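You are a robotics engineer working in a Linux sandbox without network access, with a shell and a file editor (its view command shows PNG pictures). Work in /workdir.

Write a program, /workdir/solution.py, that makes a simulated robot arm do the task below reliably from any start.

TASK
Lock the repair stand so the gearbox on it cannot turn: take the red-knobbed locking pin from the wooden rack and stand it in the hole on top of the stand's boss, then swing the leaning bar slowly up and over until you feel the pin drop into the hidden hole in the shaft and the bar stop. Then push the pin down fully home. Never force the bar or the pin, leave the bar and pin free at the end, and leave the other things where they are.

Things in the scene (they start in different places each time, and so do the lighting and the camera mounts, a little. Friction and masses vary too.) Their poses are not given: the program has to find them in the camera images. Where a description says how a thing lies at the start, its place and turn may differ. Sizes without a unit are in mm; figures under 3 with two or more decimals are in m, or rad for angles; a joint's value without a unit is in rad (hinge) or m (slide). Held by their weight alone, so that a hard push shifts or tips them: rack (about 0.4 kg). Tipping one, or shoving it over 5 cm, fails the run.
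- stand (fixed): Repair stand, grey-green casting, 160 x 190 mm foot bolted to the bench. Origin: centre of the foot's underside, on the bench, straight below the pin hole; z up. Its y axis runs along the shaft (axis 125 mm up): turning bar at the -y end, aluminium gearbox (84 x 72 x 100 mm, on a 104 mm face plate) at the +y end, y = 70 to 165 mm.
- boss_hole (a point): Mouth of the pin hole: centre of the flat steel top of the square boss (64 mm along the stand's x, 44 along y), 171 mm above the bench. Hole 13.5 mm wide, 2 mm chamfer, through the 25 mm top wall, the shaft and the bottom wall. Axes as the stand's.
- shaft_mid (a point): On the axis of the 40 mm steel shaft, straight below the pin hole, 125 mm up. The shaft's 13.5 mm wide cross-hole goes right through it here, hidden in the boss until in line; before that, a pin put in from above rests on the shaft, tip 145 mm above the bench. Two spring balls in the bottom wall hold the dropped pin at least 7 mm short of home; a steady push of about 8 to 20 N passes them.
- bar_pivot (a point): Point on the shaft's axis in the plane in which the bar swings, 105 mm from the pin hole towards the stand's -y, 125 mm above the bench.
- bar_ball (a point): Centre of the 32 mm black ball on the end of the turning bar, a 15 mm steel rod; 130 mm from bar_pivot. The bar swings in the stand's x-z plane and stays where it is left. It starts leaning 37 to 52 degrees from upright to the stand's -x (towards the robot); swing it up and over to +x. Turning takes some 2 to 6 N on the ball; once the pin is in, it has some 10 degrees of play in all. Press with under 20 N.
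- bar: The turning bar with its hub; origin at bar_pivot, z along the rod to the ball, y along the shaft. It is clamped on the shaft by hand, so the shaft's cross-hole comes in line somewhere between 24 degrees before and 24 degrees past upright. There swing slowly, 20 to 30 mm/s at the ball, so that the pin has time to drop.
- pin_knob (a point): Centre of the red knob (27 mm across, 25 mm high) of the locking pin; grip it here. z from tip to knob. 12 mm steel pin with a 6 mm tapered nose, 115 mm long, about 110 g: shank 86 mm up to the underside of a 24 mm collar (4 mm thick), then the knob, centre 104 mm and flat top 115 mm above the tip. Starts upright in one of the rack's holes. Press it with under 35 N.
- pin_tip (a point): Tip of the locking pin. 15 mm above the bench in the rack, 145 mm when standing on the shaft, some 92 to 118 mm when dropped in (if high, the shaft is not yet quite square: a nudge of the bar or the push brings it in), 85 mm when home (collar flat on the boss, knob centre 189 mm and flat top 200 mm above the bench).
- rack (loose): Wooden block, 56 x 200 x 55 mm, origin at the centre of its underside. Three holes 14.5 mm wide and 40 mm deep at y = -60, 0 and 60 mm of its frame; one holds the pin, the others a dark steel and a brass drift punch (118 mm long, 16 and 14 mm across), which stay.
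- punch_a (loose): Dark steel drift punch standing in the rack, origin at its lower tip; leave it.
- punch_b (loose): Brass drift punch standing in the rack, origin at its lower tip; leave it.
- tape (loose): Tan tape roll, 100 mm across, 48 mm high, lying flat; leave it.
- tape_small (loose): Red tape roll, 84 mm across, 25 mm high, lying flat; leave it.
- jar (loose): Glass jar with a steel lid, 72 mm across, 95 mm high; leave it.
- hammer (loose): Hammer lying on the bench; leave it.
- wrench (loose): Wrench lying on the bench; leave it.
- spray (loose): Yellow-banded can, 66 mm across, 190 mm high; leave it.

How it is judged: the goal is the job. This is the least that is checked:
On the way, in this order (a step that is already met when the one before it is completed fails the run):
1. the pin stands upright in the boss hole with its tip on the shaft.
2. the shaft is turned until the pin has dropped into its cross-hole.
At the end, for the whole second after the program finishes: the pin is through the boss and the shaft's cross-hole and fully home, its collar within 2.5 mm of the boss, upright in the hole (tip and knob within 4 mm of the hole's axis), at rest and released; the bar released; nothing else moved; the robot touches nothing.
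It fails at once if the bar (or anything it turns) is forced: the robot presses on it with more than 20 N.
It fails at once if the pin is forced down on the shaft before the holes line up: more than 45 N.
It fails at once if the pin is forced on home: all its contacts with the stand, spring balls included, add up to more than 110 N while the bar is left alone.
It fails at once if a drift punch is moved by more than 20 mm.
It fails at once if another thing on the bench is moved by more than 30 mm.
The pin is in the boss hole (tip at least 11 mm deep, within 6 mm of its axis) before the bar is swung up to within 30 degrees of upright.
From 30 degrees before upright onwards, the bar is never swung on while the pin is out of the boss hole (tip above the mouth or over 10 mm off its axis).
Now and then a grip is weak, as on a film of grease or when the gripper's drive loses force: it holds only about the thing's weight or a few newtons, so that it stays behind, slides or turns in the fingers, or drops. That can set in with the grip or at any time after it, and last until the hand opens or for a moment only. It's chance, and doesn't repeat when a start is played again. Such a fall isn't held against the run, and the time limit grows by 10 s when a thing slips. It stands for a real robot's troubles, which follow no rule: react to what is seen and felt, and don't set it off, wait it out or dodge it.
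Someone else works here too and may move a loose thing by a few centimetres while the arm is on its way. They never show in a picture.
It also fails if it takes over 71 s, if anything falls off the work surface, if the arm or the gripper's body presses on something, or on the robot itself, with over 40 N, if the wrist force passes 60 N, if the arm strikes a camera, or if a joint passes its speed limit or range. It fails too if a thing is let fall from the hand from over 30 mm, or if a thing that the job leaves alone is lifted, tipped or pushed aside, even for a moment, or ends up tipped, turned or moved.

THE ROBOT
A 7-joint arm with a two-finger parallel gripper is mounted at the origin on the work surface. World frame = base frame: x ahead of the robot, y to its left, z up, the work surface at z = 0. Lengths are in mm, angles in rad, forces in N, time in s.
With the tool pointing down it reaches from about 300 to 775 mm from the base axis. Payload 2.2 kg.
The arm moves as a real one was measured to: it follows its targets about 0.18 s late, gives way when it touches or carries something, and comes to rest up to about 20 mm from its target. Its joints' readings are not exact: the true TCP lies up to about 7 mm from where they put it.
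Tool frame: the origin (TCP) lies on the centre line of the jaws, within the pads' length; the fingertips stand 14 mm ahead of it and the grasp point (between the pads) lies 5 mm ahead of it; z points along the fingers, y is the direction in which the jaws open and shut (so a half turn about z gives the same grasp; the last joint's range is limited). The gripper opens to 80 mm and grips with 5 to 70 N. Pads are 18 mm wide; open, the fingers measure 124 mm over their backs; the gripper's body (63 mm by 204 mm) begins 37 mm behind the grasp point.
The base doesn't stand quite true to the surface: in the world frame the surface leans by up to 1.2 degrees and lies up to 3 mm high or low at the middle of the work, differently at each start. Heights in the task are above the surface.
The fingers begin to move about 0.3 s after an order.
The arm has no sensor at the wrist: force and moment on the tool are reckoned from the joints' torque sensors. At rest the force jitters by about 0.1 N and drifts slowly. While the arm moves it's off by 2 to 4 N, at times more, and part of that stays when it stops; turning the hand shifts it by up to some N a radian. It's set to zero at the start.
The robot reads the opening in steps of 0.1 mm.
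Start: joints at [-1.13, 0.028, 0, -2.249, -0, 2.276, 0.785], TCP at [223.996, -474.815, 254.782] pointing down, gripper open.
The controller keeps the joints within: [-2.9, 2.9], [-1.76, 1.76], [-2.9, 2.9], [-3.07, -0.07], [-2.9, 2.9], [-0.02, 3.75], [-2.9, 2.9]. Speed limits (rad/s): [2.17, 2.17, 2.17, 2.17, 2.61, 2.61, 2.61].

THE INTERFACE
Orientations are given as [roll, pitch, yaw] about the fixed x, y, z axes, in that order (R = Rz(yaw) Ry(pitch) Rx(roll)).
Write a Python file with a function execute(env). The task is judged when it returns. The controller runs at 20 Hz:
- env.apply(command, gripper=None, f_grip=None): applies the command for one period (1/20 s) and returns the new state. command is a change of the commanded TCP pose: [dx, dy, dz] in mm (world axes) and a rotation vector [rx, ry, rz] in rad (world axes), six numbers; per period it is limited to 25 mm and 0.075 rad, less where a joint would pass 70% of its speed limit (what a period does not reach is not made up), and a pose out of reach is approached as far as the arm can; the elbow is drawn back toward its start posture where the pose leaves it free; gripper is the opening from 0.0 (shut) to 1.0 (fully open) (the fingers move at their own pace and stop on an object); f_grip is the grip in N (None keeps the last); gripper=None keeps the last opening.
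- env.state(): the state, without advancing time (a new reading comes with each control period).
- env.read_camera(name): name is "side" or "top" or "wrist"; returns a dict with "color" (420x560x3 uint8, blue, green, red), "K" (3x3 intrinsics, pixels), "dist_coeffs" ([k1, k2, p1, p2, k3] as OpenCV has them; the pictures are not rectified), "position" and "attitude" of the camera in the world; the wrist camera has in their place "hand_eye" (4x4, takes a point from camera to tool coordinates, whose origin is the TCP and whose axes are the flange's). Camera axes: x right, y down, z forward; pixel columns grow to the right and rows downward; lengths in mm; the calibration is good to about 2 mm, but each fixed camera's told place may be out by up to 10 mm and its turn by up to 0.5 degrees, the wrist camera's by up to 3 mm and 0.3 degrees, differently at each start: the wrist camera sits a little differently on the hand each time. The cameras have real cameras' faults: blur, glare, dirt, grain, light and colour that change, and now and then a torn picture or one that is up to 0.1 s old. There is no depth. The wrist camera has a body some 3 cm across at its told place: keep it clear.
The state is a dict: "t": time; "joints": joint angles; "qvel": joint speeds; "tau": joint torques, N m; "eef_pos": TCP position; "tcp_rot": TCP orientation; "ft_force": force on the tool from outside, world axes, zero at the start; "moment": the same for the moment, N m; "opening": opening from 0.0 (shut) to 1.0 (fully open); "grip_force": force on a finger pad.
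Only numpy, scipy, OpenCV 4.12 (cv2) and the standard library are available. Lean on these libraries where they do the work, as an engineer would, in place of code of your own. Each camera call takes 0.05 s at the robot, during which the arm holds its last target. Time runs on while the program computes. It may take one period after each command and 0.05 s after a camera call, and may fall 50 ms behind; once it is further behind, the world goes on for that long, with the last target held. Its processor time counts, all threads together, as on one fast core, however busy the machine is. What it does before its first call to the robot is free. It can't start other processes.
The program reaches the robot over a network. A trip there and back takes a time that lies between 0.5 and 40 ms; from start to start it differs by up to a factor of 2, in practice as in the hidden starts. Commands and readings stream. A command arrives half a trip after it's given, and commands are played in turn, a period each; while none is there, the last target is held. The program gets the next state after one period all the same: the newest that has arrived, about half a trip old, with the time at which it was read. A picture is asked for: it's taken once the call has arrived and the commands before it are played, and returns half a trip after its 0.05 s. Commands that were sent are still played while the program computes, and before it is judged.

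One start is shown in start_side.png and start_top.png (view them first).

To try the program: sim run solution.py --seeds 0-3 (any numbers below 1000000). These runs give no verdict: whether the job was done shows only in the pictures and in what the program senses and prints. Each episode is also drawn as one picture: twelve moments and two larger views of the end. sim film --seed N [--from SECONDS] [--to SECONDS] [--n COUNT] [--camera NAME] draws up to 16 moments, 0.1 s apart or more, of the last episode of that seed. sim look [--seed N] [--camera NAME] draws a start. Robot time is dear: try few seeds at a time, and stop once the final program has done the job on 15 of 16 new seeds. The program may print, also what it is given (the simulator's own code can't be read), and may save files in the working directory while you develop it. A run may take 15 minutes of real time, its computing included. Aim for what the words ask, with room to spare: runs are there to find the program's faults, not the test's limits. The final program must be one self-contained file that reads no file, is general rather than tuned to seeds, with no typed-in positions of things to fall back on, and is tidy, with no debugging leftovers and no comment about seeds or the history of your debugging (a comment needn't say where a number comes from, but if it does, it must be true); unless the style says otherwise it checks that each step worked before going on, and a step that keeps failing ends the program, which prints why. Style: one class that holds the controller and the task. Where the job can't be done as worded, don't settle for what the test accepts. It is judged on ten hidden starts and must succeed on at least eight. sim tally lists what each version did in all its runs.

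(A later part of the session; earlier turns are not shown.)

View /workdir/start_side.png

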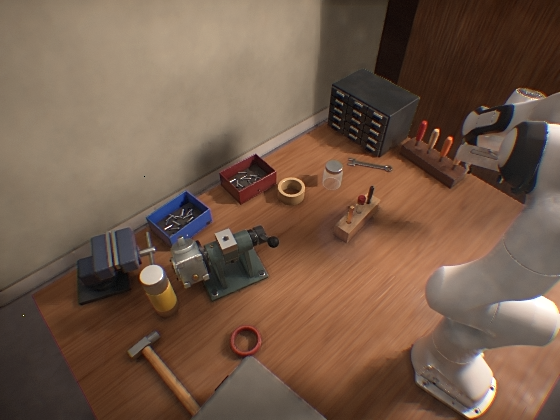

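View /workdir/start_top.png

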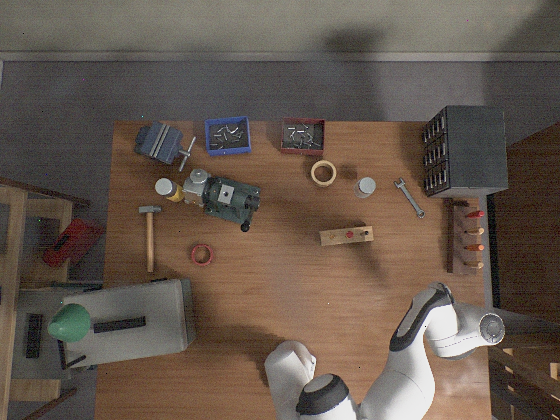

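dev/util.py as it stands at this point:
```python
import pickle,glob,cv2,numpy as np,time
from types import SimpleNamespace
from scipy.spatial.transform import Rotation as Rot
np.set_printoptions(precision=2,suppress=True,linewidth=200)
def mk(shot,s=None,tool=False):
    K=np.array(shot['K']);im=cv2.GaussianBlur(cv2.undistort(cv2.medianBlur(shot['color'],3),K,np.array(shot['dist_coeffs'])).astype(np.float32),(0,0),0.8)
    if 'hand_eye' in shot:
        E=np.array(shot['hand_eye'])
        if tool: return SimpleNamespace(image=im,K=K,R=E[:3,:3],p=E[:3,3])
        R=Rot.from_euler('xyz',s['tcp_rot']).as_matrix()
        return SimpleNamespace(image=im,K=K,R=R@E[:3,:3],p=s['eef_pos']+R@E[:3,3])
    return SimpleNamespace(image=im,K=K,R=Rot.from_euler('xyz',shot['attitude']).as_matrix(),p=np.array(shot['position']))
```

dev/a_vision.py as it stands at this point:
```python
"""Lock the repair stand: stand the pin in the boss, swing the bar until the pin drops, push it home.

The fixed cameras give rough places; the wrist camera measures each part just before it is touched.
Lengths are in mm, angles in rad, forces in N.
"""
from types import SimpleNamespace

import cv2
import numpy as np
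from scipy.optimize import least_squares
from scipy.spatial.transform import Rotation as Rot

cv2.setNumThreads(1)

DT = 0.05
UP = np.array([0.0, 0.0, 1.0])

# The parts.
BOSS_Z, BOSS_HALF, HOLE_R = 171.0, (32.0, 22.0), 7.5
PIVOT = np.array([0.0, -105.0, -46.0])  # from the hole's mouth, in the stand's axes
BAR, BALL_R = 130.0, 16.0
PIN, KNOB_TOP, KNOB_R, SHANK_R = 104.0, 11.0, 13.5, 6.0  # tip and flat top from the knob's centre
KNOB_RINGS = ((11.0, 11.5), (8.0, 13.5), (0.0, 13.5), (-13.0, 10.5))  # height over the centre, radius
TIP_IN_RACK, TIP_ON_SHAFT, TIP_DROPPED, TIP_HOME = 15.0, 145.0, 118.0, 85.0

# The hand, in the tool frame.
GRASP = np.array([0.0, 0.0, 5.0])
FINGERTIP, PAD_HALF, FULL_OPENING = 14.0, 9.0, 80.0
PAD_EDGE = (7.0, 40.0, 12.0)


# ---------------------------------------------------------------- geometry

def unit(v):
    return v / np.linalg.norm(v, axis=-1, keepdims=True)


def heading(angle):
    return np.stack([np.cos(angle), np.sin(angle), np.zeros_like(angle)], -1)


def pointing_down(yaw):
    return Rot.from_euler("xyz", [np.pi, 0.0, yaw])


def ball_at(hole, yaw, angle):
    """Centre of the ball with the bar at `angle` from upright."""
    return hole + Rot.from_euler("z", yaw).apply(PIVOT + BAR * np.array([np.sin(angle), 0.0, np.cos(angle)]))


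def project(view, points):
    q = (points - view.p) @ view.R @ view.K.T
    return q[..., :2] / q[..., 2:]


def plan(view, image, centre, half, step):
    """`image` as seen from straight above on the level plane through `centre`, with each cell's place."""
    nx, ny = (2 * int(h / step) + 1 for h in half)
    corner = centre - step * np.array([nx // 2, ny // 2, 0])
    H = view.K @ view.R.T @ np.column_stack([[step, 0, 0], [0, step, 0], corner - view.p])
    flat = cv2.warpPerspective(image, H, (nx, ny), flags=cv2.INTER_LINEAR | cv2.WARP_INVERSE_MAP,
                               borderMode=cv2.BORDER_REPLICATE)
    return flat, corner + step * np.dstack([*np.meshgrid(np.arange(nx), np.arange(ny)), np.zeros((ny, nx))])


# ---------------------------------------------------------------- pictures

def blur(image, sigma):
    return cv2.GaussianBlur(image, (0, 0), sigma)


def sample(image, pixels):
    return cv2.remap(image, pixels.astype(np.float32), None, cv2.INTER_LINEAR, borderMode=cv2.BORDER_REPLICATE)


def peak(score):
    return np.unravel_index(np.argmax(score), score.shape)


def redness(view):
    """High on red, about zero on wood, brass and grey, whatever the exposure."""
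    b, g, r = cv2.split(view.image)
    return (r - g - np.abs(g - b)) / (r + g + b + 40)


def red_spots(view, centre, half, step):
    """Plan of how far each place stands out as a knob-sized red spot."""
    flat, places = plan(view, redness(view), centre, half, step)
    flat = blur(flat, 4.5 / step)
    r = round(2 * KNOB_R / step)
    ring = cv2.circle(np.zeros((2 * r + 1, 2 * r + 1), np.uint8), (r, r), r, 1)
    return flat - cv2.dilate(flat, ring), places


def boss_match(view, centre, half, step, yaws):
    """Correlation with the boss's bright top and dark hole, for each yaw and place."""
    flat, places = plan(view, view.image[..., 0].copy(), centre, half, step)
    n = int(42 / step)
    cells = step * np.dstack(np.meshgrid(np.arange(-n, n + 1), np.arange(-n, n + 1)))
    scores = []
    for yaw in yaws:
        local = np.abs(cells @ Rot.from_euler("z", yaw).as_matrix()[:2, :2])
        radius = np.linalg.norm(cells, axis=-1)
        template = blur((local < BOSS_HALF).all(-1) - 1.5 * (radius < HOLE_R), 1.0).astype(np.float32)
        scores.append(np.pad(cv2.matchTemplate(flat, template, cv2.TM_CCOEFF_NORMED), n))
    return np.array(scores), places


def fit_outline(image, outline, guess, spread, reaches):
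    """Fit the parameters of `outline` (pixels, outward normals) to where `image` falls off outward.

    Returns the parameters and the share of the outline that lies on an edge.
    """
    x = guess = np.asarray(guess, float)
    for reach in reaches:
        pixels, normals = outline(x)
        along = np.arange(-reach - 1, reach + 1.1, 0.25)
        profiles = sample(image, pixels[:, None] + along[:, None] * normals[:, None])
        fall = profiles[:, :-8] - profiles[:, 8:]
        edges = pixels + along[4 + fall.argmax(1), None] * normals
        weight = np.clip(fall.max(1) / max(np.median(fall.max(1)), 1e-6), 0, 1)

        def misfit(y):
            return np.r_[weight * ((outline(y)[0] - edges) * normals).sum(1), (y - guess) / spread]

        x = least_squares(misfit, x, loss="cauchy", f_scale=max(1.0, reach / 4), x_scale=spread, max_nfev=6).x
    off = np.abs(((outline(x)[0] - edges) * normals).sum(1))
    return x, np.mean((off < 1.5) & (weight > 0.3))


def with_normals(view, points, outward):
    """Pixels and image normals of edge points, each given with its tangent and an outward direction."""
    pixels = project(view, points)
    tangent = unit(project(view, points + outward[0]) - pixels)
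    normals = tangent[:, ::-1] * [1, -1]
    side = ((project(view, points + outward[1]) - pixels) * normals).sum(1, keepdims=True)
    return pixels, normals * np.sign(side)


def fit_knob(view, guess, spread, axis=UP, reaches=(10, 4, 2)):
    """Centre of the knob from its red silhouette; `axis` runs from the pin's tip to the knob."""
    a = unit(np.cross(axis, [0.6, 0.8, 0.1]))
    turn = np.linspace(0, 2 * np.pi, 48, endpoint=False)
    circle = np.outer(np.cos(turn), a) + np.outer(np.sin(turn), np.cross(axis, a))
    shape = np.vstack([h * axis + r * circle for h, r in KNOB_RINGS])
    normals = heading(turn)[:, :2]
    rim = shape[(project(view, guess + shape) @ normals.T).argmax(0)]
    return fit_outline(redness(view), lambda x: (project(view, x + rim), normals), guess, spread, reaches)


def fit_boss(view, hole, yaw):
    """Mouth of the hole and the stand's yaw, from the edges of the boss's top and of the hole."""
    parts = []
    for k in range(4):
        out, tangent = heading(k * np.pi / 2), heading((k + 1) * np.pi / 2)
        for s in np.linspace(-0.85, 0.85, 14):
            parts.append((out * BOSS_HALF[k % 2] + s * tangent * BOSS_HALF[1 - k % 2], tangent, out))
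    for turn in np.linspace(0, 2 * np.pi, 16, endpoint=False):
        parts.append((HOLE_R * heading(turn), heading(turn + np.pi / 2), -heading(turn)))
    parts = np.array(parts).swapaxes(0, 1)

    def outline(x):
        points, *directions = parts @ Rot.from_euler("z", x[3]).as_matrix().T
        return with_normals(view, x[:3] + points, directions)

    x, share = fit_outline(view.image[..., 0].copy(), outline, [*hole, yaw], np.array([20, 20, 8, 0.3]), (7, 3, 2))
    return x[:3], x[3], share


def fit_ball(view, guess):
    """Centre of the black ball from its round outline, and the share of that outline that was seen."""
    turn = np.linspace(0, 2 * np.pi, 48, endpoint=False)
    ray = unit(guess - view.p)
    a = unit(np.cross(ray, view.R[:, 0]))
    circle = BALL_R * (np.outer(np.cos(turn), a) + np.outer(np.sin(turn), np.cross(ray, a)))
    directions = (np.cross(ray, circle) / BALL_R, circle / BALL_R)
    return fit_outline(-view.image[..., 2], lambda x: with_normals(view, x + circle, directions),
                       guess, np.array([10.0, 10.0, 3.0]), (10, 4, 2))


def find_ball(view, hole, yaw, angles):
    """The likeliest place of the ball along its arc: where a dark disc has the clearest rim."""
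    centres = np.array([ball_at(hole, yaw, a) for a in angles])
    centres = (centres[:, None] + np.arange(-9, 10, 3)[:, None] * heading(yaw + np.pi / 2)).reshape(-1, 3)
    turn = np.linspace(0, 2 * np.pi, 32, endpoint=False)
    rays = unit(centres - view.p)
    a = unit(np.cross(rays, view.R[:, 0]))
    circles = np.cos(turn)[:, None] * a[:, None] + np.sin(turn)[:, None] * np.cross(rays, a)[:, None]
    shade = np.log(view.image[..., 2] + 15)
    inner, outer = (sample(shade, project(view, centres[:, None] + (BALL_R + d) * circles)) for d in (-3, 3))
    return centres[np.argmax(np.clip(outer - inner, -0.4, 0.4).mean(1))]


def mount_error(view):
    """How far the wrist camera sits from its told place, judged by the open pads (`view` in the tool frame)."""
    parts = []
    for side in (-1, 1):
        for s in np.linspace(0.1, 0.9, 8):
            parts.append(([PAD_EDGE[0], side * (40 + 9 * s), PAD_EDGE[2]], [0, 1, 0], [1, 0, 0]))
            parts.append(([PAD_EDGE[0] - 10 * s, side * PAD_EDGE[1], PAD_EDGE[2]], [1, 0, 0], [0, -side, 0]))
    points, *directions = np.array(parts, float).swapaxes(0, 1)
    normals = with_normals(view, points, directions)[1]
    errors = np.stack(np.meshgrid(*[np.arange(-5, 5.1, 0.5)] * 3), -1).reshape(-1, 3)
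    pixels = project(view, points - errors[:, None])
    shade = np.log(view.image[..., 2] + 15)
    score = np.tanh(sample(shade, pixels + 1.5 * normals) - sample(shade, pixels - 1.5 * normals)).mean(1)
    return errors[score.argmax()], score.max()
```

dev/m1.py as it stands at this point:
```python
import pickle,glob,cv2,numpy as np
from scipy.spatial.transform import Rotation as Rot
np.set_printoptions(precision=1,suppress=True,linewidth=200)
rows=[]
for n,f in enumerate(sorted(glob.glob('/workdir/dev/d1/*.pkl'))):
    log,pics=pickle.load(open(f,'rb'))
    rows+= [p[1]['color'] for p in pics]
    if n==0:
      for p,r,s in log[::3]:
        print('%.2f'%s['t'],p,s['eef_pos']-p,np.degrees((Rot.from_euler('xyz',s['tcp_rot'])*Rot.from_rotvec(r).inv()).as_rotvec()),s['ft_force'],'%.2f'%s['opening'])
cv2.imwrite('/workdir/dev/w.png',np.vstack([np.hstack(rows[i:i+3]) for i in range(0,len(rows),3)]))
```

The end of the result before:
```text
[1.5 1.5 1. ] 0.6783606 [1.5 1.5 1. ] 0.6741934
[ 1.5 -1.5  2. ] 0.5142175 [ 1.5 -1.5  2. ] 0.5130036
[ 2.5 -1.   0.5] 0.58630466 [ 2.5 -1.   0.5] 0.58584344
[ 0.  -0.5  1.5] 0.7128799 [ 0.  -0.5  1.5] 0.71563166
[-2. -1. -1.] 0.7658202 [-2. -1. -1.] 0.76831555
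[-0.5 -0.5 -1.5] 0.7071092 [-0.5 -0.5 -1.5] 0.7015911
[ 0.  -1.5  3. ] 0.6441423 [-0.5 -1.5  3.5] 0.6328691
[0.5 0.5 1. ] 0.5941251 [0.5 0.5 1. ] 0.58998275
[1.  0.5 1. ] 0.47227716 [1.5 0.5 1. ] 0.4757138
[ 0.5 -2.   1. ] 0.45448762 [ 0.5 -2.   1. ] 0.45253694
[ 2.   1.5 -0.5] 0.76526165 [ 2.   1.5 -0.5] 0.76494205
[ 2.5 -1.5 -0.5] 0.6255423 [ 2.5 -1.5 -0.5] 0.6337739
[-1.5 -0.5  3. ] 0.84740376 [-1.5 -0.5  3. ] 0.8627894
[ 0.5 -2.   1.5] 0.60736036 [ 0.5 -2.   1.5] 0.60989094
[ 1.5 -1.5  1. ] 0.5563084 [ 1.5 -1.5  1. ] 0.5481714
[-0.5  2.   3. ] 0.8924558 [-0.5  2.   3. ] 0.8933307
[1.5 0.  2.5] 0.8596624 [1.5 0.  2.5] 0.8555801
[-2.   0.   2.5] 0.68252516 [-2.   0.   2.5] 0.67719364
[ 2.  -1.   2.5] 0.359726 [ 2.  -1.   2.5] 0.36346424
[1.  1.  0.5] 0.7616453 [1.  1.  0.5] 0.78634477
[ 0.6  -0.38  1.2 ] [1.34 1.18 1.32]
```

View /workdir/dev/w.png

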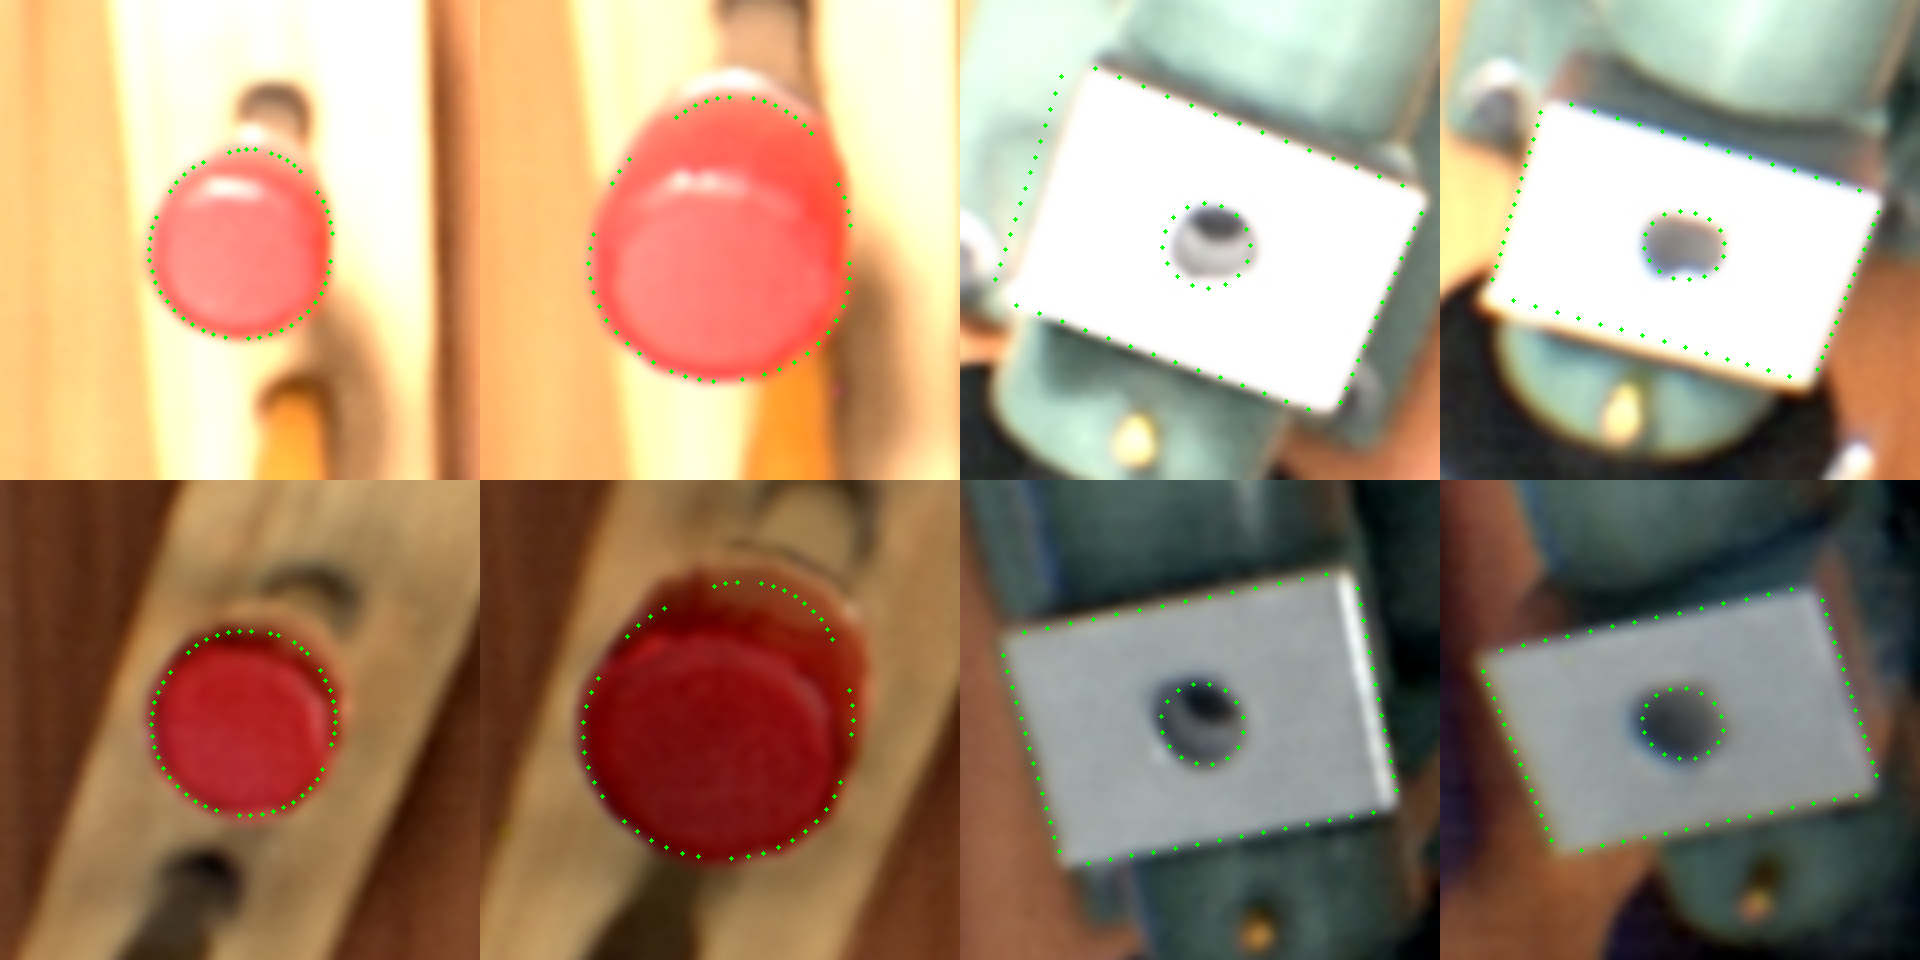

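```bash
cd /workdir/dev; python3 - <<'E'
s=open('a_vision.py').read()
s=s.replace("PAD_EDGE = (7.0, 40.0, 12.0)\n",'''PAD_EDGE = np.array([6.4, 40.0, 10.8])  # the corner of an open pad that the wrist camera sees outermost

# The arm: link geometry (a, d, alpha), and an approximate model of its stiffness and joint friction (SI units).
LINKS = ((0, 333, 0), (0, 0, -90), (0, 316, 90), (82.5, 0, 90), (-82.5, 384, -90), (0, 0, 90), (88, 0, 90))
FLANGE_TO_TCP = 205.6
JOINT_STIFFNESS = np.diag([40.0, 30, 50, 25, 35, 25, 10])
TOOL_STIFFNESS = np.diag([350.0, 350, 350, 20, 20, 20])
JOINT_FRICTION = np.array([0.6, 0.75, 0.6, 0.75, 0.52, 0.43, 0.3])
''')
s=s.replace("(32.0, 22.0), 7.5","(32.0, 22.0), 8.5")
s=s.replace('''def project(view''','''def jacobian(joints):
    """Geometric Jacobian of the TCP, in m and rad."""
    R, p, axes, origins = np.eye(3), np.zeros(3), [], []
    for (a, d, alpha), q in zip(LINKS, joints):
        p = p + a * R[:, 0]
        R = R @ Rot.from_euler("XZ", [np.radians(alpha), q]).as_matrix()
        p = p + d * R[:, 2]
        axes.append(R[:, 2])
        origins.append(p)
    arms = (p + FLANGE_TO_TCP * R[:, 2] - np.array(origins)) / 1000
    return np.hstack([np.cross(axes, arms), axes]).T


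def twist(p, R, p0, R0):
    """The step from pose (p0, R0) to (p, R), in m and rad."""
    return np.r_[(p - p0) / 1000, (R * R0.inv()).as_rotvec()]


def shifted(p, R, step):
    return p + 1000 * step[:3], Rot.from_rotvec(step[3:]) * R


def project(view''')
s=s.replace('''        return with_normals(view, x[:3] + points, directions)

    x, share = fit_outline(view.image[..., 0].copy(), outline, [*hole, yaw], np.array([20, 20, 8, 0.3]), (7, 3, 2))
''','''        pixels, normals = with_normals(view, x[:3] + points, directions)
        return pixels + x[4] * normals, normals  # glare makes the bright top bleed outward

    spread = np.array([20, 20, 4, 0.3, 1.0])
    x, share = fit_outline(view.image.mean(-1), outline, [*hole, yaw, 0.5], spread, (6, 3, 2))
''')
a=s.index('def fit_ball');b=s.index('def mount_error')
s=s[:a]+'''def sphere_rim(view, centres, radius):
    """Points round the outline of a sphere at each of `centres`, and the directions of view."""
    turn = np.linspace(0, 2 * np.pi, 40, endpoint=False)[:, None]
    rays = unit(centres - view.p)[..., None, :]
    a = unit(np.cross(rays, view.R[:, 0]))
    return centres[..., None, :] + radius * (np.cos(turn) * a + np.sin(turn) * np.cross(rays, a))


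def fit_bar(view, hole, yaw, angles):
    """The bar's angle and the stand's yaw from the black ball, sought at `angles` along its arc."""
    trials = [(a, yaw + d) for a in angles for d in np.radians([-4, -2, 0, 2, 4])]
    centres = np.array([ball_at(hole, y, a) for a, y in trials])
    shade = np.log(view.image[..., 2] + 15)
    inner, outer = (sample(shade, project(view, sphere_rim(view, centres, BALL_R + d))) for d in (-3, 3))
    start = trials[np.argmax(np.clip(outer - inner, -0.4, 0.4).mean(1))]

    def outline(x):
        centre = ball_at(hole + x[2] * UP, x[1], x[0])
        pixels = project(view, sphere_rim(view, centre, BALL_R))
        return pixels, unit(pixels - pixels.mean(0))

    x, share = fit_outline(-view.image[..., 2], outline, [*start, 0], np.array([0.1, 0.05, 1.5]), (9, 4, 2))
    return x[0], x[1], share


def rack_direction(view, knob):
    """Direction of the rack's long side, from the light wooden block under `knob`."""
    s = np.linspace(-90, 90, 19)
    edge = np.array([(x, y, 0) for x in s for y in (-28, 28)] + [(x, y, 0) for x in (-100, 100) for y in s[::3] / 4])
    out = np.sign(edge) * (np.abs(edge) == (100, 28, 1))
    shade = np.log(view.image[..., 1] + 15)

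    def score(angle, slot):
        inner, outer = (sample(shade, project(view, np.r_[knob[:2], 55] + Rot.from_euler("z", angle).apply(
            edge + (slot, 0, 0) + d * out))[None]) for d in (-6, 6))
        return np.tanh(5 * (inner - outer)).mean()

    return max(np.radians(np.arange(0, 180, 5)), key=lambda a: max(score(a, slot) for slot in (-60, 0, 60)))


'''+s[b:]
open('a_vision.py','w').write(s)
E
cat > b_task.py <<'E'


class StandLocker:
    """The arm's controller and the steps of the job."""

    def __init__(self, env):
        self.env = env
        self.state = env.state()
        self.goal = self.expected = self.command = (self.p, self.R)
        self.slide = np.zeros(7)  # which way each joint's friction is being made up for, -1 to 1
        self.trim = np.zeros(6)
        self.forces = [self.state["ft_force"]]
        self.opening, self.grip = FULL_OPENING, 40.0
        self.mount = np.zeros(3)
        self.maps = {}
        self.hole = self.stand_yaw = self.bar_angle = None

    def say(self, text):
        print(f"{self.state['t']:5.1f} s  {text}")

    # ------------------------------------------------------------ controller

    @property
    def p(self):
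        return np.asarray(self.state["eef_pos"], float)

    @property
    def R(self):
        return Rot.from_euler("xyz", self.state["tcp_rot"])

    @property
    def gap(self):
        return self.state["opening"] * FULL_OPENING

    def force(self, periods=2):
        return np.mean(self.forces[-periods:], axis=0)

    def step(self, p, R, press=0.0):
        """One period toward pose (p, R), pressing down with about `press`.

        The arm is soft and its joints stick, so the target is led by what friction will hold back.
        """
        J = jacobian(self.state["joints"])
        error = twist(*self.expected, self.p, self.R)
        self.expected = shifted(*self.expected, 0.28 * twist(p, R, *self.expected))
        wanted = np.linalg.pinv(J, 0.02) @ (twist(p, R, *self.goal) + 0.14 * error)
        self.slide = np.clip(self.slide + wanted / 0.004, -1, 1)
        cap = np.repeat([0.004, 0.015], 3)
        self.trim = np.clip(self.trim + 0.06 * np.clip(error, -cap, cap), -5 * cap, 5 * cap)
        torque = JOINT_FRICTION * self.slide - press * J[2]
        lead = J @ np.linalg.solve(JOINT_STIFFNESS + J.T @ TOOL_STIFFNESS @ J, torque)
        change = twist(*shifted(p, R, lead + self.trim + 0.45 * error), *self.command)
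        change /= max(1.0, np.linalg.norm(change[:3]) / 0.024, np.linalg.norm(change[3:]) / 0.07)
        self.goal, self.command = (p, R), shifted(*self.command, change)
        self.state = self.env.apply(np.r_[1000 * change[:3], change[3:]], self.opening / FULL_OPENING, self.grip)
        self.forces.append(self.state["ft_force"])

    def wait(self, seconds):
        for _ in range(round(seconds / DT)):
            self.step(*self.goal)

    def settle(self, tolerance=1.5, limit=1.2):
        """Hold the goal until the arm rests at it."""
        for _ in range(round(limit / DT)):
            before = self.p
            self.step(*self.goal)
            if np.linalg.norm(self.p - self.goal[0]) < tolerance and np.linalg.norm(self.p - before) < 0.25:
                break

    def move(self, p, R=None, speed=220.0, stop=None):
        """Move smoothly along a line; False if `stop()` cut the move short."""
        start = self.goal
        way = twist(p, start[1] if R is None else R, *start)
        length = 1000 * np.linalg.norm(way[:3])
        seconds = max(length / speed, np.sqrt(length / 200), np.linalg.norm(way[3:]) / 0.7, 0.2)
        for u in np.linspace(0, 1, round(seconds / DT) + 1)[1:]:
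            self.step(*shifted(*start, way * u * u * (3 - 2 * u)))
            if stop and stop():
                return False
        return True

    def relax(self, trim):
        """Stop leaning on what was met: aim where the arm is, with the trim it had when free."""
        self.goal = self.expected = (self.p, self.goal[1])
        self.trim = trim.copy()
        self.slide[:] = 0

    def lower(self, depth, speed, limit=5.0):
        """Go straight down by at most `depth`; True if something was met."""
        rest, trim, (start, R) = self.force(4), self.trim.copy(), self.goal
        for way in np.arange(0, depth + 0.3 * speed, speed * DT):
            self.step(start - min(way, depth) * UP, R)
            if (self.force() - rest)[2] > limit:
                self.relax(trim)
                return True
        return False

    def set_gap(self, opening):
        """Move the fingers and wait until they have stopped."""
        self.opening = opening
        self.wait(0.45)
        for _ in range(30):
            before = self.gap
            self.wait(DT)
            if abs(self.gap - before) < 0.2:
                break

    def hand_yaw(self, yaw, place):
        """The yaw nearest to `yaw` that the last joint allows at `place`."""
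        return max(yaw, np.arctan2(place[1], place[0]) - 1.9)

    # ------------------------------------------------------------ cameras

    def look(self, name="wrist", in_tool=False):
        """A rectified, smoothed picture with its camera's pose in the world (or in the tool frame)."""
        shot = self.env.read_camera(name)
        self.state = self.env.state()
        K = np.asarray(shot["K"], float)
        if name not in self.maps:
            self.maps[name] = cv2.initUndistortRectifyMap(K, np.asarray(shot["dist_coeffs"], float), None, K,
                                                          shot["color"].shape[1::-1], cv2.CV_16SC2)
        image = cv2.remap(cv2.medianBlur(shot["color"], 3), *self.maps[name], cv2.INTER_LINEAR)
        if name == "wrist":
            hand_eye = np.asarray(shot["hand_eye"], float)
            R, p = hand_eye[:3, :3], hand_eye[:3, 3] + self.mount
            if not in_tool:
                R, p = self.R.as_matrix() @ R, self.p + self.R.apply(p)
        else:
            R, p = Rot.from_euler("xyz", shot["attitude"]).as_matrix(), np.asarray(shot["position"], float)
        return SimpleNamespace(image=blur(image.astype(np.float32), 0.8), K=K, R=R, p=p)

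    def survey(self):
        """Calibrate the wrist camera on the pads; find the stand and the pin roughly."""
        self.mount = np.median([mount_error(self.look(in_tool=True))[0] for _ in range(3)], axis=0)
        top, side = self.look("top"), self.look("side")
        centre, half, step = np.array([500.0, 0, BOSS_Z]), (330, 700), 3.0
        yaws = np.radians(np.arange(-48, 49, 8))
        scores, places = boss_match(top, centre, half, step, yaws)
        backing = cv2.dilate(boss_match(side, centre, half, step, yaws)[0].max(0), np.ones((11, 11)))
        b, g, r = cv2.split(plan(top, top.image, centre, half, step)[0])
        casting = blur((g - r) / (g + r + 20), 12)
        reachable = np.abs(np.linalg.norm(places[..., :2], axis=-1) - 540) < 250
        best = peak((scores + 0.5 * backing + 0.6 * casting / np.ptp(casting)) * reachable)
        self.hole, self.stand_yaw = places[best[1:]], yaws[best[0]]
        self.bar_angle = np.radians(-45)

        centre[2] = TIP_IN_RACK + PIN
        spots, places = red_spots(top, centre + 4 * UP, half, step)
        backing = cv2.dilate(red_spots(side, centre + 4 * UP, half, step)[0], np.ones((13, 13)))
        knob = places[peak(spots.clip(0) * (backing.clip(0) + 0.01) * reachable)] - 4 * UP
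        self.say(f"mount {self.mount} hole {self.hole} yaw {np.degrees(self.stand_yaw):.0f} knob {knob}")
        return knob, rack_direction(top, knob)

    def see_knob(self, guess, half=60.0, depth_spread=3.0):
        """The upright knob's centre as the wrist camera sees it near `guess`, or None."""
        for _ in range(3):
            view = self.look()
            spots, places = red_spots(view, guess + 3 * UP, (half, half), 2.0)
            knob, share = fit_knob(view, places[peak(spots)] - 3 * UP, np.array([20, 20, depth_spread]))
            self.say(f"knob {knob} {spots.max():.2f} {share:.2f}")
            if spots.max() > 0.03 and share > 0.5:
                return knob
        return None

    def see_boss(self, half):
        """Measure the hole and the stand's yaw with the wrist camera."""
        for _ in range(3):
            view = self.look()
            yaws = self.stand_yaw + np.radians(np.arange(-12, 13, 4))
            scores, places = boss_match(view, self.hole, (half + 44, half + 44), 1.5, yaws)
            best = peak(scores)
            hole, yaw, share = fit_boss(view, places[best[1:]], yaws[best[0]])
            self.say(f"boss {hole} {np.degrees(yaw):.1f} {scores.max():.2f} {share:.2f}")
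            if share > 0.5:
                self.hole, self.stand_yaw = hole, yaw
                return
        raise RuntimeError("the boss cannot be made out")

    # ------------------------------------------------------------ the job

    def take_pin(self, knob, rack):
        """Draw the pin out of the rack by its knob; True if it came along."""
        across = rack - np.pi
        clear_of_bar = self.stand_yaw - np.pi / 2
        R = pointing_down(self.hand_yaw(np.clip(clear_of_bar, across - 0.45, across + 0.45), knob))
        self.opening = 56.0
        self.move(knob + 110 * UP, R)
        self.settle(4)
        for height in (45, 45, 45):
            seen = self.see_knob(knob)
            if seen is None:
                raise RuntimeError("the pin cannot be made out")
            off, knob = np.linalg.norm((seen - self.p)[:2]), np.r_[seen[:2], knob[2]]
            if self.p[2] < knob[2] + 60 and off < 8:
                break
            self.move(knob + height * UP)
            self.settle()
        self.move(seen + GRASP, speed=60)
        self.settle(1.0)
        self.look()
        self.set_gap(0.0)
        self.say(f"gap {self.gap} {self.p - seen}")
        self.look()
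        self.move(self.goal[0] + 55 * UP, speed=50)
        self.move(np.r_[self.goal[0][:2], 375])
        self.look()
        return GRASP

    def stand_pin(self, knob):
        tip = knob + PIN * UP
        R = pointing_down(self.hand_yaw(self.stand_yaw - np.pi / 2, self.hole))
        self.move(np.r_[self.hole[:2], 375], R)
        self.move(self.hole + 45 * UP - R.apply(tip))
        self.settle(3)
        self.see_boss(30)
        self.move(self.hole + 14 * UP - R.apply(tip))
        self.settle(1.0)
        self.see_boss(8)
        self.move(self.hole + 14 * UP - R.apply(tip))
        self.settle(1.0)
        self.look()
        met = self.lower(50, 25)
        self.say(f"met {met} tip {self.p + self.R.apply(tip) - self.hole}")
        self.look()
        self.set_gap(56.0)
        self.move(self.goal[0] + 45 * UP)
        self.settle(3)
        self.see_knob(self.hole + (TIP_ON_SHAFT + PIN - BOSS_Z) * UP, 25, 10)

    def swing_pose(self, angle, side, opening):
        """Hand pose with the ball at `angle` between the open jaws, against the pad on `side` (0: neither)."""
        ball = ball_at(self.hole, self.stand_yaw, angle)
        yaw = self.hand_yaw(self.stand_yaw - np.pi / 2, ball_at(self.hole, self.stand_yaw, -0.6))
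        lean = 0.25 * (angle - np.hypot(angle, 0.15))
        R = Rot.from_rotvec(lean * heading(self.stand_yaw + np.pi / 2)) * pointing_down(yaw)
        return ball - R.apply([0, side * (opening / 2 - BALL_R), 3.0]), R

    def swing_bar(self, way):
        """Push the ball along its arc with one pad until the bar stops."""
        p, R = self.swing_pose(self.bar_angle, 0, self.opening)
        self.move(np.r_[p[:2], self.goal[0][2]] + R.apply([0, 0, -70]) * [1, 1, 0], R)
        self.settle(3)
        angles = self.bar_angle + np.radians(np.arange(-14, 15, 1.5))
        self.bar_angle, self.stand_yaw, share = fit_bar(self.look(), self.hole, self.stand_yaw, angles)
        self.say(f"bar {np.degrees(self.bar_angle):.1f} yaw {np.degrees(self.stand_yaw):.1f} {share:.2f}")
        p, R = self.swing_pose(self.bar_angle, 0, self.opening)
        self.move(p + R.apply([0, 0, -35]), R)
        self.move(p, R)
        self.settle(2)
        self.look()
        rest, trim = self.force(4), self.trim.copy()
        self.move(*self.swing_pose(self.bar_angle, way, self.opening))
        angle, loads = self.bar_angle, []
        while way * angle < np.radians(34):
            speed = 45 if way * angle < np.radians(-31) else 24
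            angle += way * speed * DT / BAR
            self.step(*self.swing_pose(angle, way, self.opening))
            force = self.force(3) - rest
            loads.append(-way * force @ Rot.from_euler("z", self.stand_yaw).apply([np.cos(angle), 0, -np.sin(angle)]))
            usual = np.median(loads[-40:-6]) if len(loads) > 20 else 7
            if loads[-1] > usual + 5 or np.linalg.norm(force) > 14:
                break
        self.say(f"stop at {np.degrees(angle):.1f} load {loads[-1]:.1f} usual {usual:.1f}")
        self.relax(trim)
        self.move(self.p + self.R.apply([0, way * 10, 0]))
        self.look()
        self.move(np.r_[self.goal[0][:2], self.hole[2] + 130])

    def push_pin(self):
        self.opening = 0.0
        self.move(self.hole + 105 * UP)
        self.settle(3)
        knob = self.see_knob(self.hole + 35 * UP, 30, 10)
        self.move(np.r_[self.hole[:2], knob[2] + KNOB_TOP + FINGERTIP + 12])
        self.settle(1.0)
        rest, trim = self.force(4), self.trim.copy()
        met = self.lower(60, 25)
        self.say(f"met {met} {self.p - self.hole}")
        place, R = self.goal
        for press in np.arange(4, 45, 0.5):
            self.expected = (np.r_[place[:2], self.p[2]], R)
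            self.step(*self.expected, press)
            if (self.force(3) - rest)[2] > 25:
                break
        self.say(f"pressed {press} {self.p - self.hole}")
        self.relax(trim)
        self.move(self.p + 45 * UP)
        self.settle(3)
        self.see_knob(self.hole + 18 * UP, 20, 10)
        self.see_boss(6)

    def run(self):
        self.stand_pin(self.take_pin(*self.survey()))
        self.swing_bar(1)
        self.push_pin()


def execute(env):
    try:
        StandLocker(env).run()
    except RuntimeError as error:
        print(f"stopped: {error}")
E
cat > wrap.py <<'E'

_execute=execute
def execute(env):
    import pickle,time,os
    np.set_printoptions(precision=1,suppress=True)
    class E:
        log=[];pics=[]
        def state(s): return env.state()
        def apply(s,*a,**k):
            r=env.apply(*a,**k);s.log.append((L[0].goal[0],L[0].expected[0],L[0].command[0],L[0].goal[1].as_rotvec(),r));return r
        def read_camera(s,n):
            r=env.read_camera(n);s.pics.append((n,r,env.state(),L[0].mount));return r
    L=[];e=E();init=StandLocker.__init__
    def i2(self,*a): L.append(self);init(self,*a)
    StandLocker.__init__=i2
    try: _execute(e)
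    finally:
        name='%d'%(time.time()*100%1e8);print('LOG',name)
        pickle.dump((e.log,e.pics),open('/workdir/dev/logs/%s.pkl'%name,'wb'))
E
mkdir -p logs out; cat > go.sh <<'E'
#!/bin/bash
cd /workdir; [ -f dev/b_task.py ] && cat dev/a_vision.py dev/b_task.py > solution.py
cat solution.py $2 dev/wrap.py > dev/run.py
sim run dev/run.py --seeds $1 > dev/out/last.txt; cat dev/out/last.txt >> dev/out/all.txt
python3 - <<'P'
import re,os
for l in open('/workdir/dev/out/last.txt'):
    m=re.match(r'seed (\d+):',l)
    if m: s=m[1]
    m=re.search(r'LOG (\d+)',l)
    if m: os.rename(f'/workdir/dev/logs/{m[1]}.pkl',f'/workdir/dev/logs/s{s}.pkl')
    else: print(l,end='')
P
E
chmod +x go.sh; cat > show.py <<'E'
from util import *
import sys
T=[]
for s in sys.argv[1].split(','):
    log,pics=pickle.load(open(f'/workdir/dev/logs/s{s}.pkl','rb'))
    t0,t1=(float(sys.argv[2]),float(sys.argv[3])) if len(sys.argv)>2 else (1,99)
    for n,r,st,m in pics:
        if t0<=st['t']<=t1:
            im=r['color'].copy();cv2.putText(im,f"{s} {st['t']:.1f}",(5,20),0,.7,(0,255,0),2);T.append(im)
T=T[:20]
while len(T)%4:T.append(T[0]*0)
cv2.imwrite('/workdir/dev/w.png',cv2.resize(np.vstack([np.hstack(T[i:i+4]) for i in range(0,len(T),4)]),None,fx=.85,fy=.85,interpolation=cv2.INTER_AREA))
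E
cat > tr.py <<'E'
from util import *
import sys
np.set_printoptions(precision=1)
log,pics=pickle.load(open(f'/workdir/dev/logs/s{sys.argv[1]}.pkl','rb'))
for g,e,c,r,s in log[::int(sys.argv[4])]:
    if float(sys.argv[2])<=s['t']<=float(sys.argv[3]):
        print('%.2f'%s['t'],s['eef_pos'],'err',s['eef_pos']-e,'cmd',c-s['eef_pos'],np.degrees((Rot.from_euler('xyz',s['tcp_rot'])*Rot.from_rotvec(r).inv()).as_rotvec()),'F',s['ft_force'],'%.1f %.0f'%(s['opening']*80,s['grip_force']))
E
./go.sh 0-1; python3 show.py 0
```

View /workdir/dev/w.png

```text
seed 0: ran (41.48 s, 0.2 s of it while the program computed)
  peaks (forces smoothed over 0.04 s; joint_speed as a share of its limit): {'wrist_N': 27.75, 'joint_speed': 0.69}
  printed:
      0.3 s  mount [ 1.  -1.5  0.5] hole [641.  54. 171.] yaw -16 knob [ 476. -306.  119.]
      2.7 s  knob [ 476.4 -315.   118.2] 0.16 0.48
      2.8 s  knob [ 478.4 -310.7  105.5] 0.16 1.00
      4.6 s  knob [ 478.5 -309.5  114.1] 0.21 0.88
      7.3 s  gap 25.639751552795026 [ 0.3 -0.3  4.1]
     12.9 s  boss [640.1  50.6 173.9] -16.5 0.70 0.69
     14.6 s  boss [639.4  51.6 173.5] -16.6 0.72 0.67
     17.4 s  met False tip [  0.7  -0.  -32.2]
     20.0 s  knob [642.7  54.  251.2] 0.14 0.92
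     21.8 s  bar -55.8 yaw -20.0 0.45
     31.4 s  stop at 32.3 load 7.3 usual 1.5
     34.2 s  knob [639.   49.  199.8] 0.07 0.40
     34.3 s  knob [644.4  57.6 191. ] 0.07 0.94
     36.6 s  met True [-0.2  0.5 54.6]
     38.9 s  pressed 26.0 [-0.8  0.8 46.6]
     40.0 s  knob [642.3  55.4 186.5] 0.08 0.83
     40.1 s  boss [640.2  54.2 169.8] -16.4 0.69 0.72
seed 1: stopped at 33.57 s: the program stopped with an error, or used up its computing time (33.57 s, 0.13 s of it while the program computed)
  peaks (forces smoothed over 0.04 s; joint_speed as a share of its limit): {'wrist_N': 10.22, 'joint_speed': 0.67}
  printed:
    Traceback (most recent call last):
      File "/workdir/dev/run.py", line 572, in execute
        try: _execute(e)
             ~~~~~~~~^^^
      File "/workdir/dev/run.py", line 554, in execute
        StandLocker(env).run()
        ~~~~~~~~~~~~~~~~~~~~^^
      File "/workdir/dev/run.py", line 549, in run
        self.push_pin()
        ~~~~~~~~~~~~~^^
      File "/workdir/dev/run.py", line 528, in push_pin
        self.move(np.r_[self.hole[:2], knob[2] + KNOB_TOP + FINGERTIP + 12])
                                       ~~~~^^^
    TypeError: 'NoneType' object is not subscriptable
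      0.3 s  mount [1.  1.5 0. ] hole [677. 201. 171.] yaw 16 knob [ 509. -387.  119.]
      2.7 s  knob [ 516.5 -402.3  106.3] 0.38 0.27
      2.7 s  knob [ 518.1 -401.3  102.9] 0.39 0.85
      4.3 s  knob [ 517.4 -400.9  114.9] 0.47 0.71
      6.5 s  gap 25.490683229813662 [ 0.4 -0.4  4.9]
     12.7 s  boss [690.6 182.5 169.2] 15.6 0.88 0.97
     14.4 s  boss [689.5 184.7 167.4] 15.1 0.84 0.85
     16.6 s  met True tip [ 0.8  0.5 -4.7]
     18.6 s  knob [722.5 202.3 211.5] 0.07 0.58
     20.7 s  bar -56.9 yaw 19.8 0.57
     30.6 s  stop at 34.4 load -1.8 usual 0.6
     33.5 s  knob [635.1 197.2 165.6] 0.02 0.56
     33.5 s  knob [646.4 178.6 188. ] 0.02 0.54
     33.6 s  knob [648.2 186.6 189.5] 0.03 0.56
seed 0 drawn, picture: /workdir/pics/film_24_0.png
seed 1 drawn, picture: /workdir/pics/film_24_1.png
2 run
```

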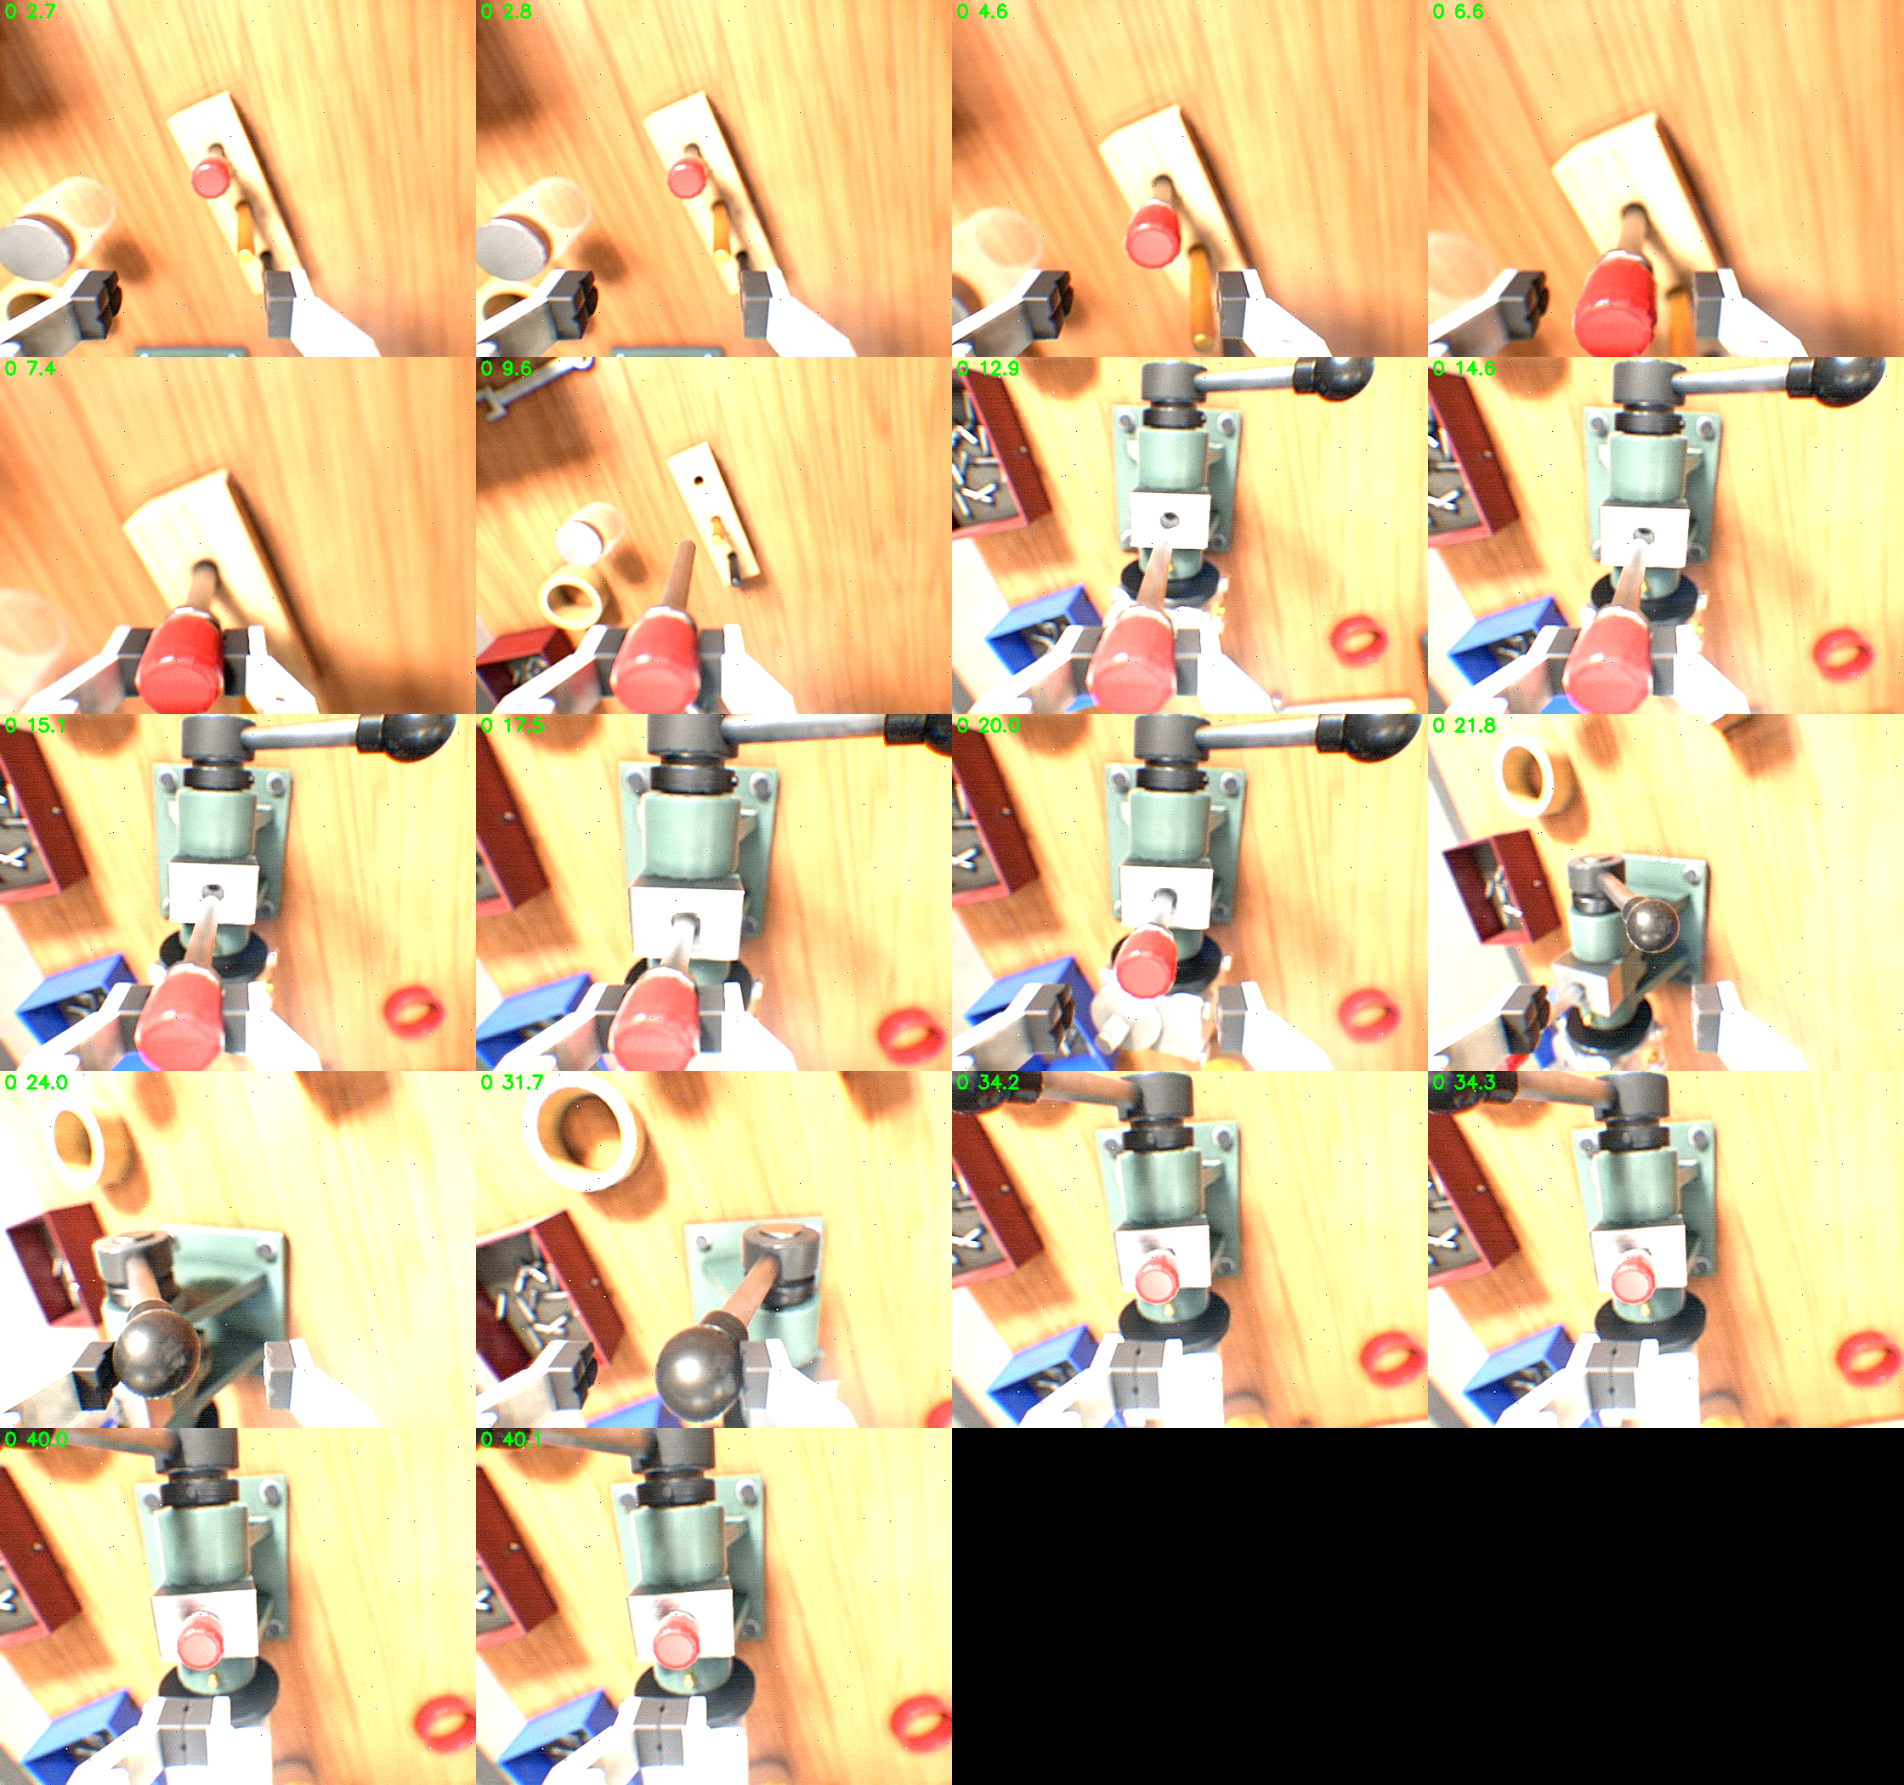

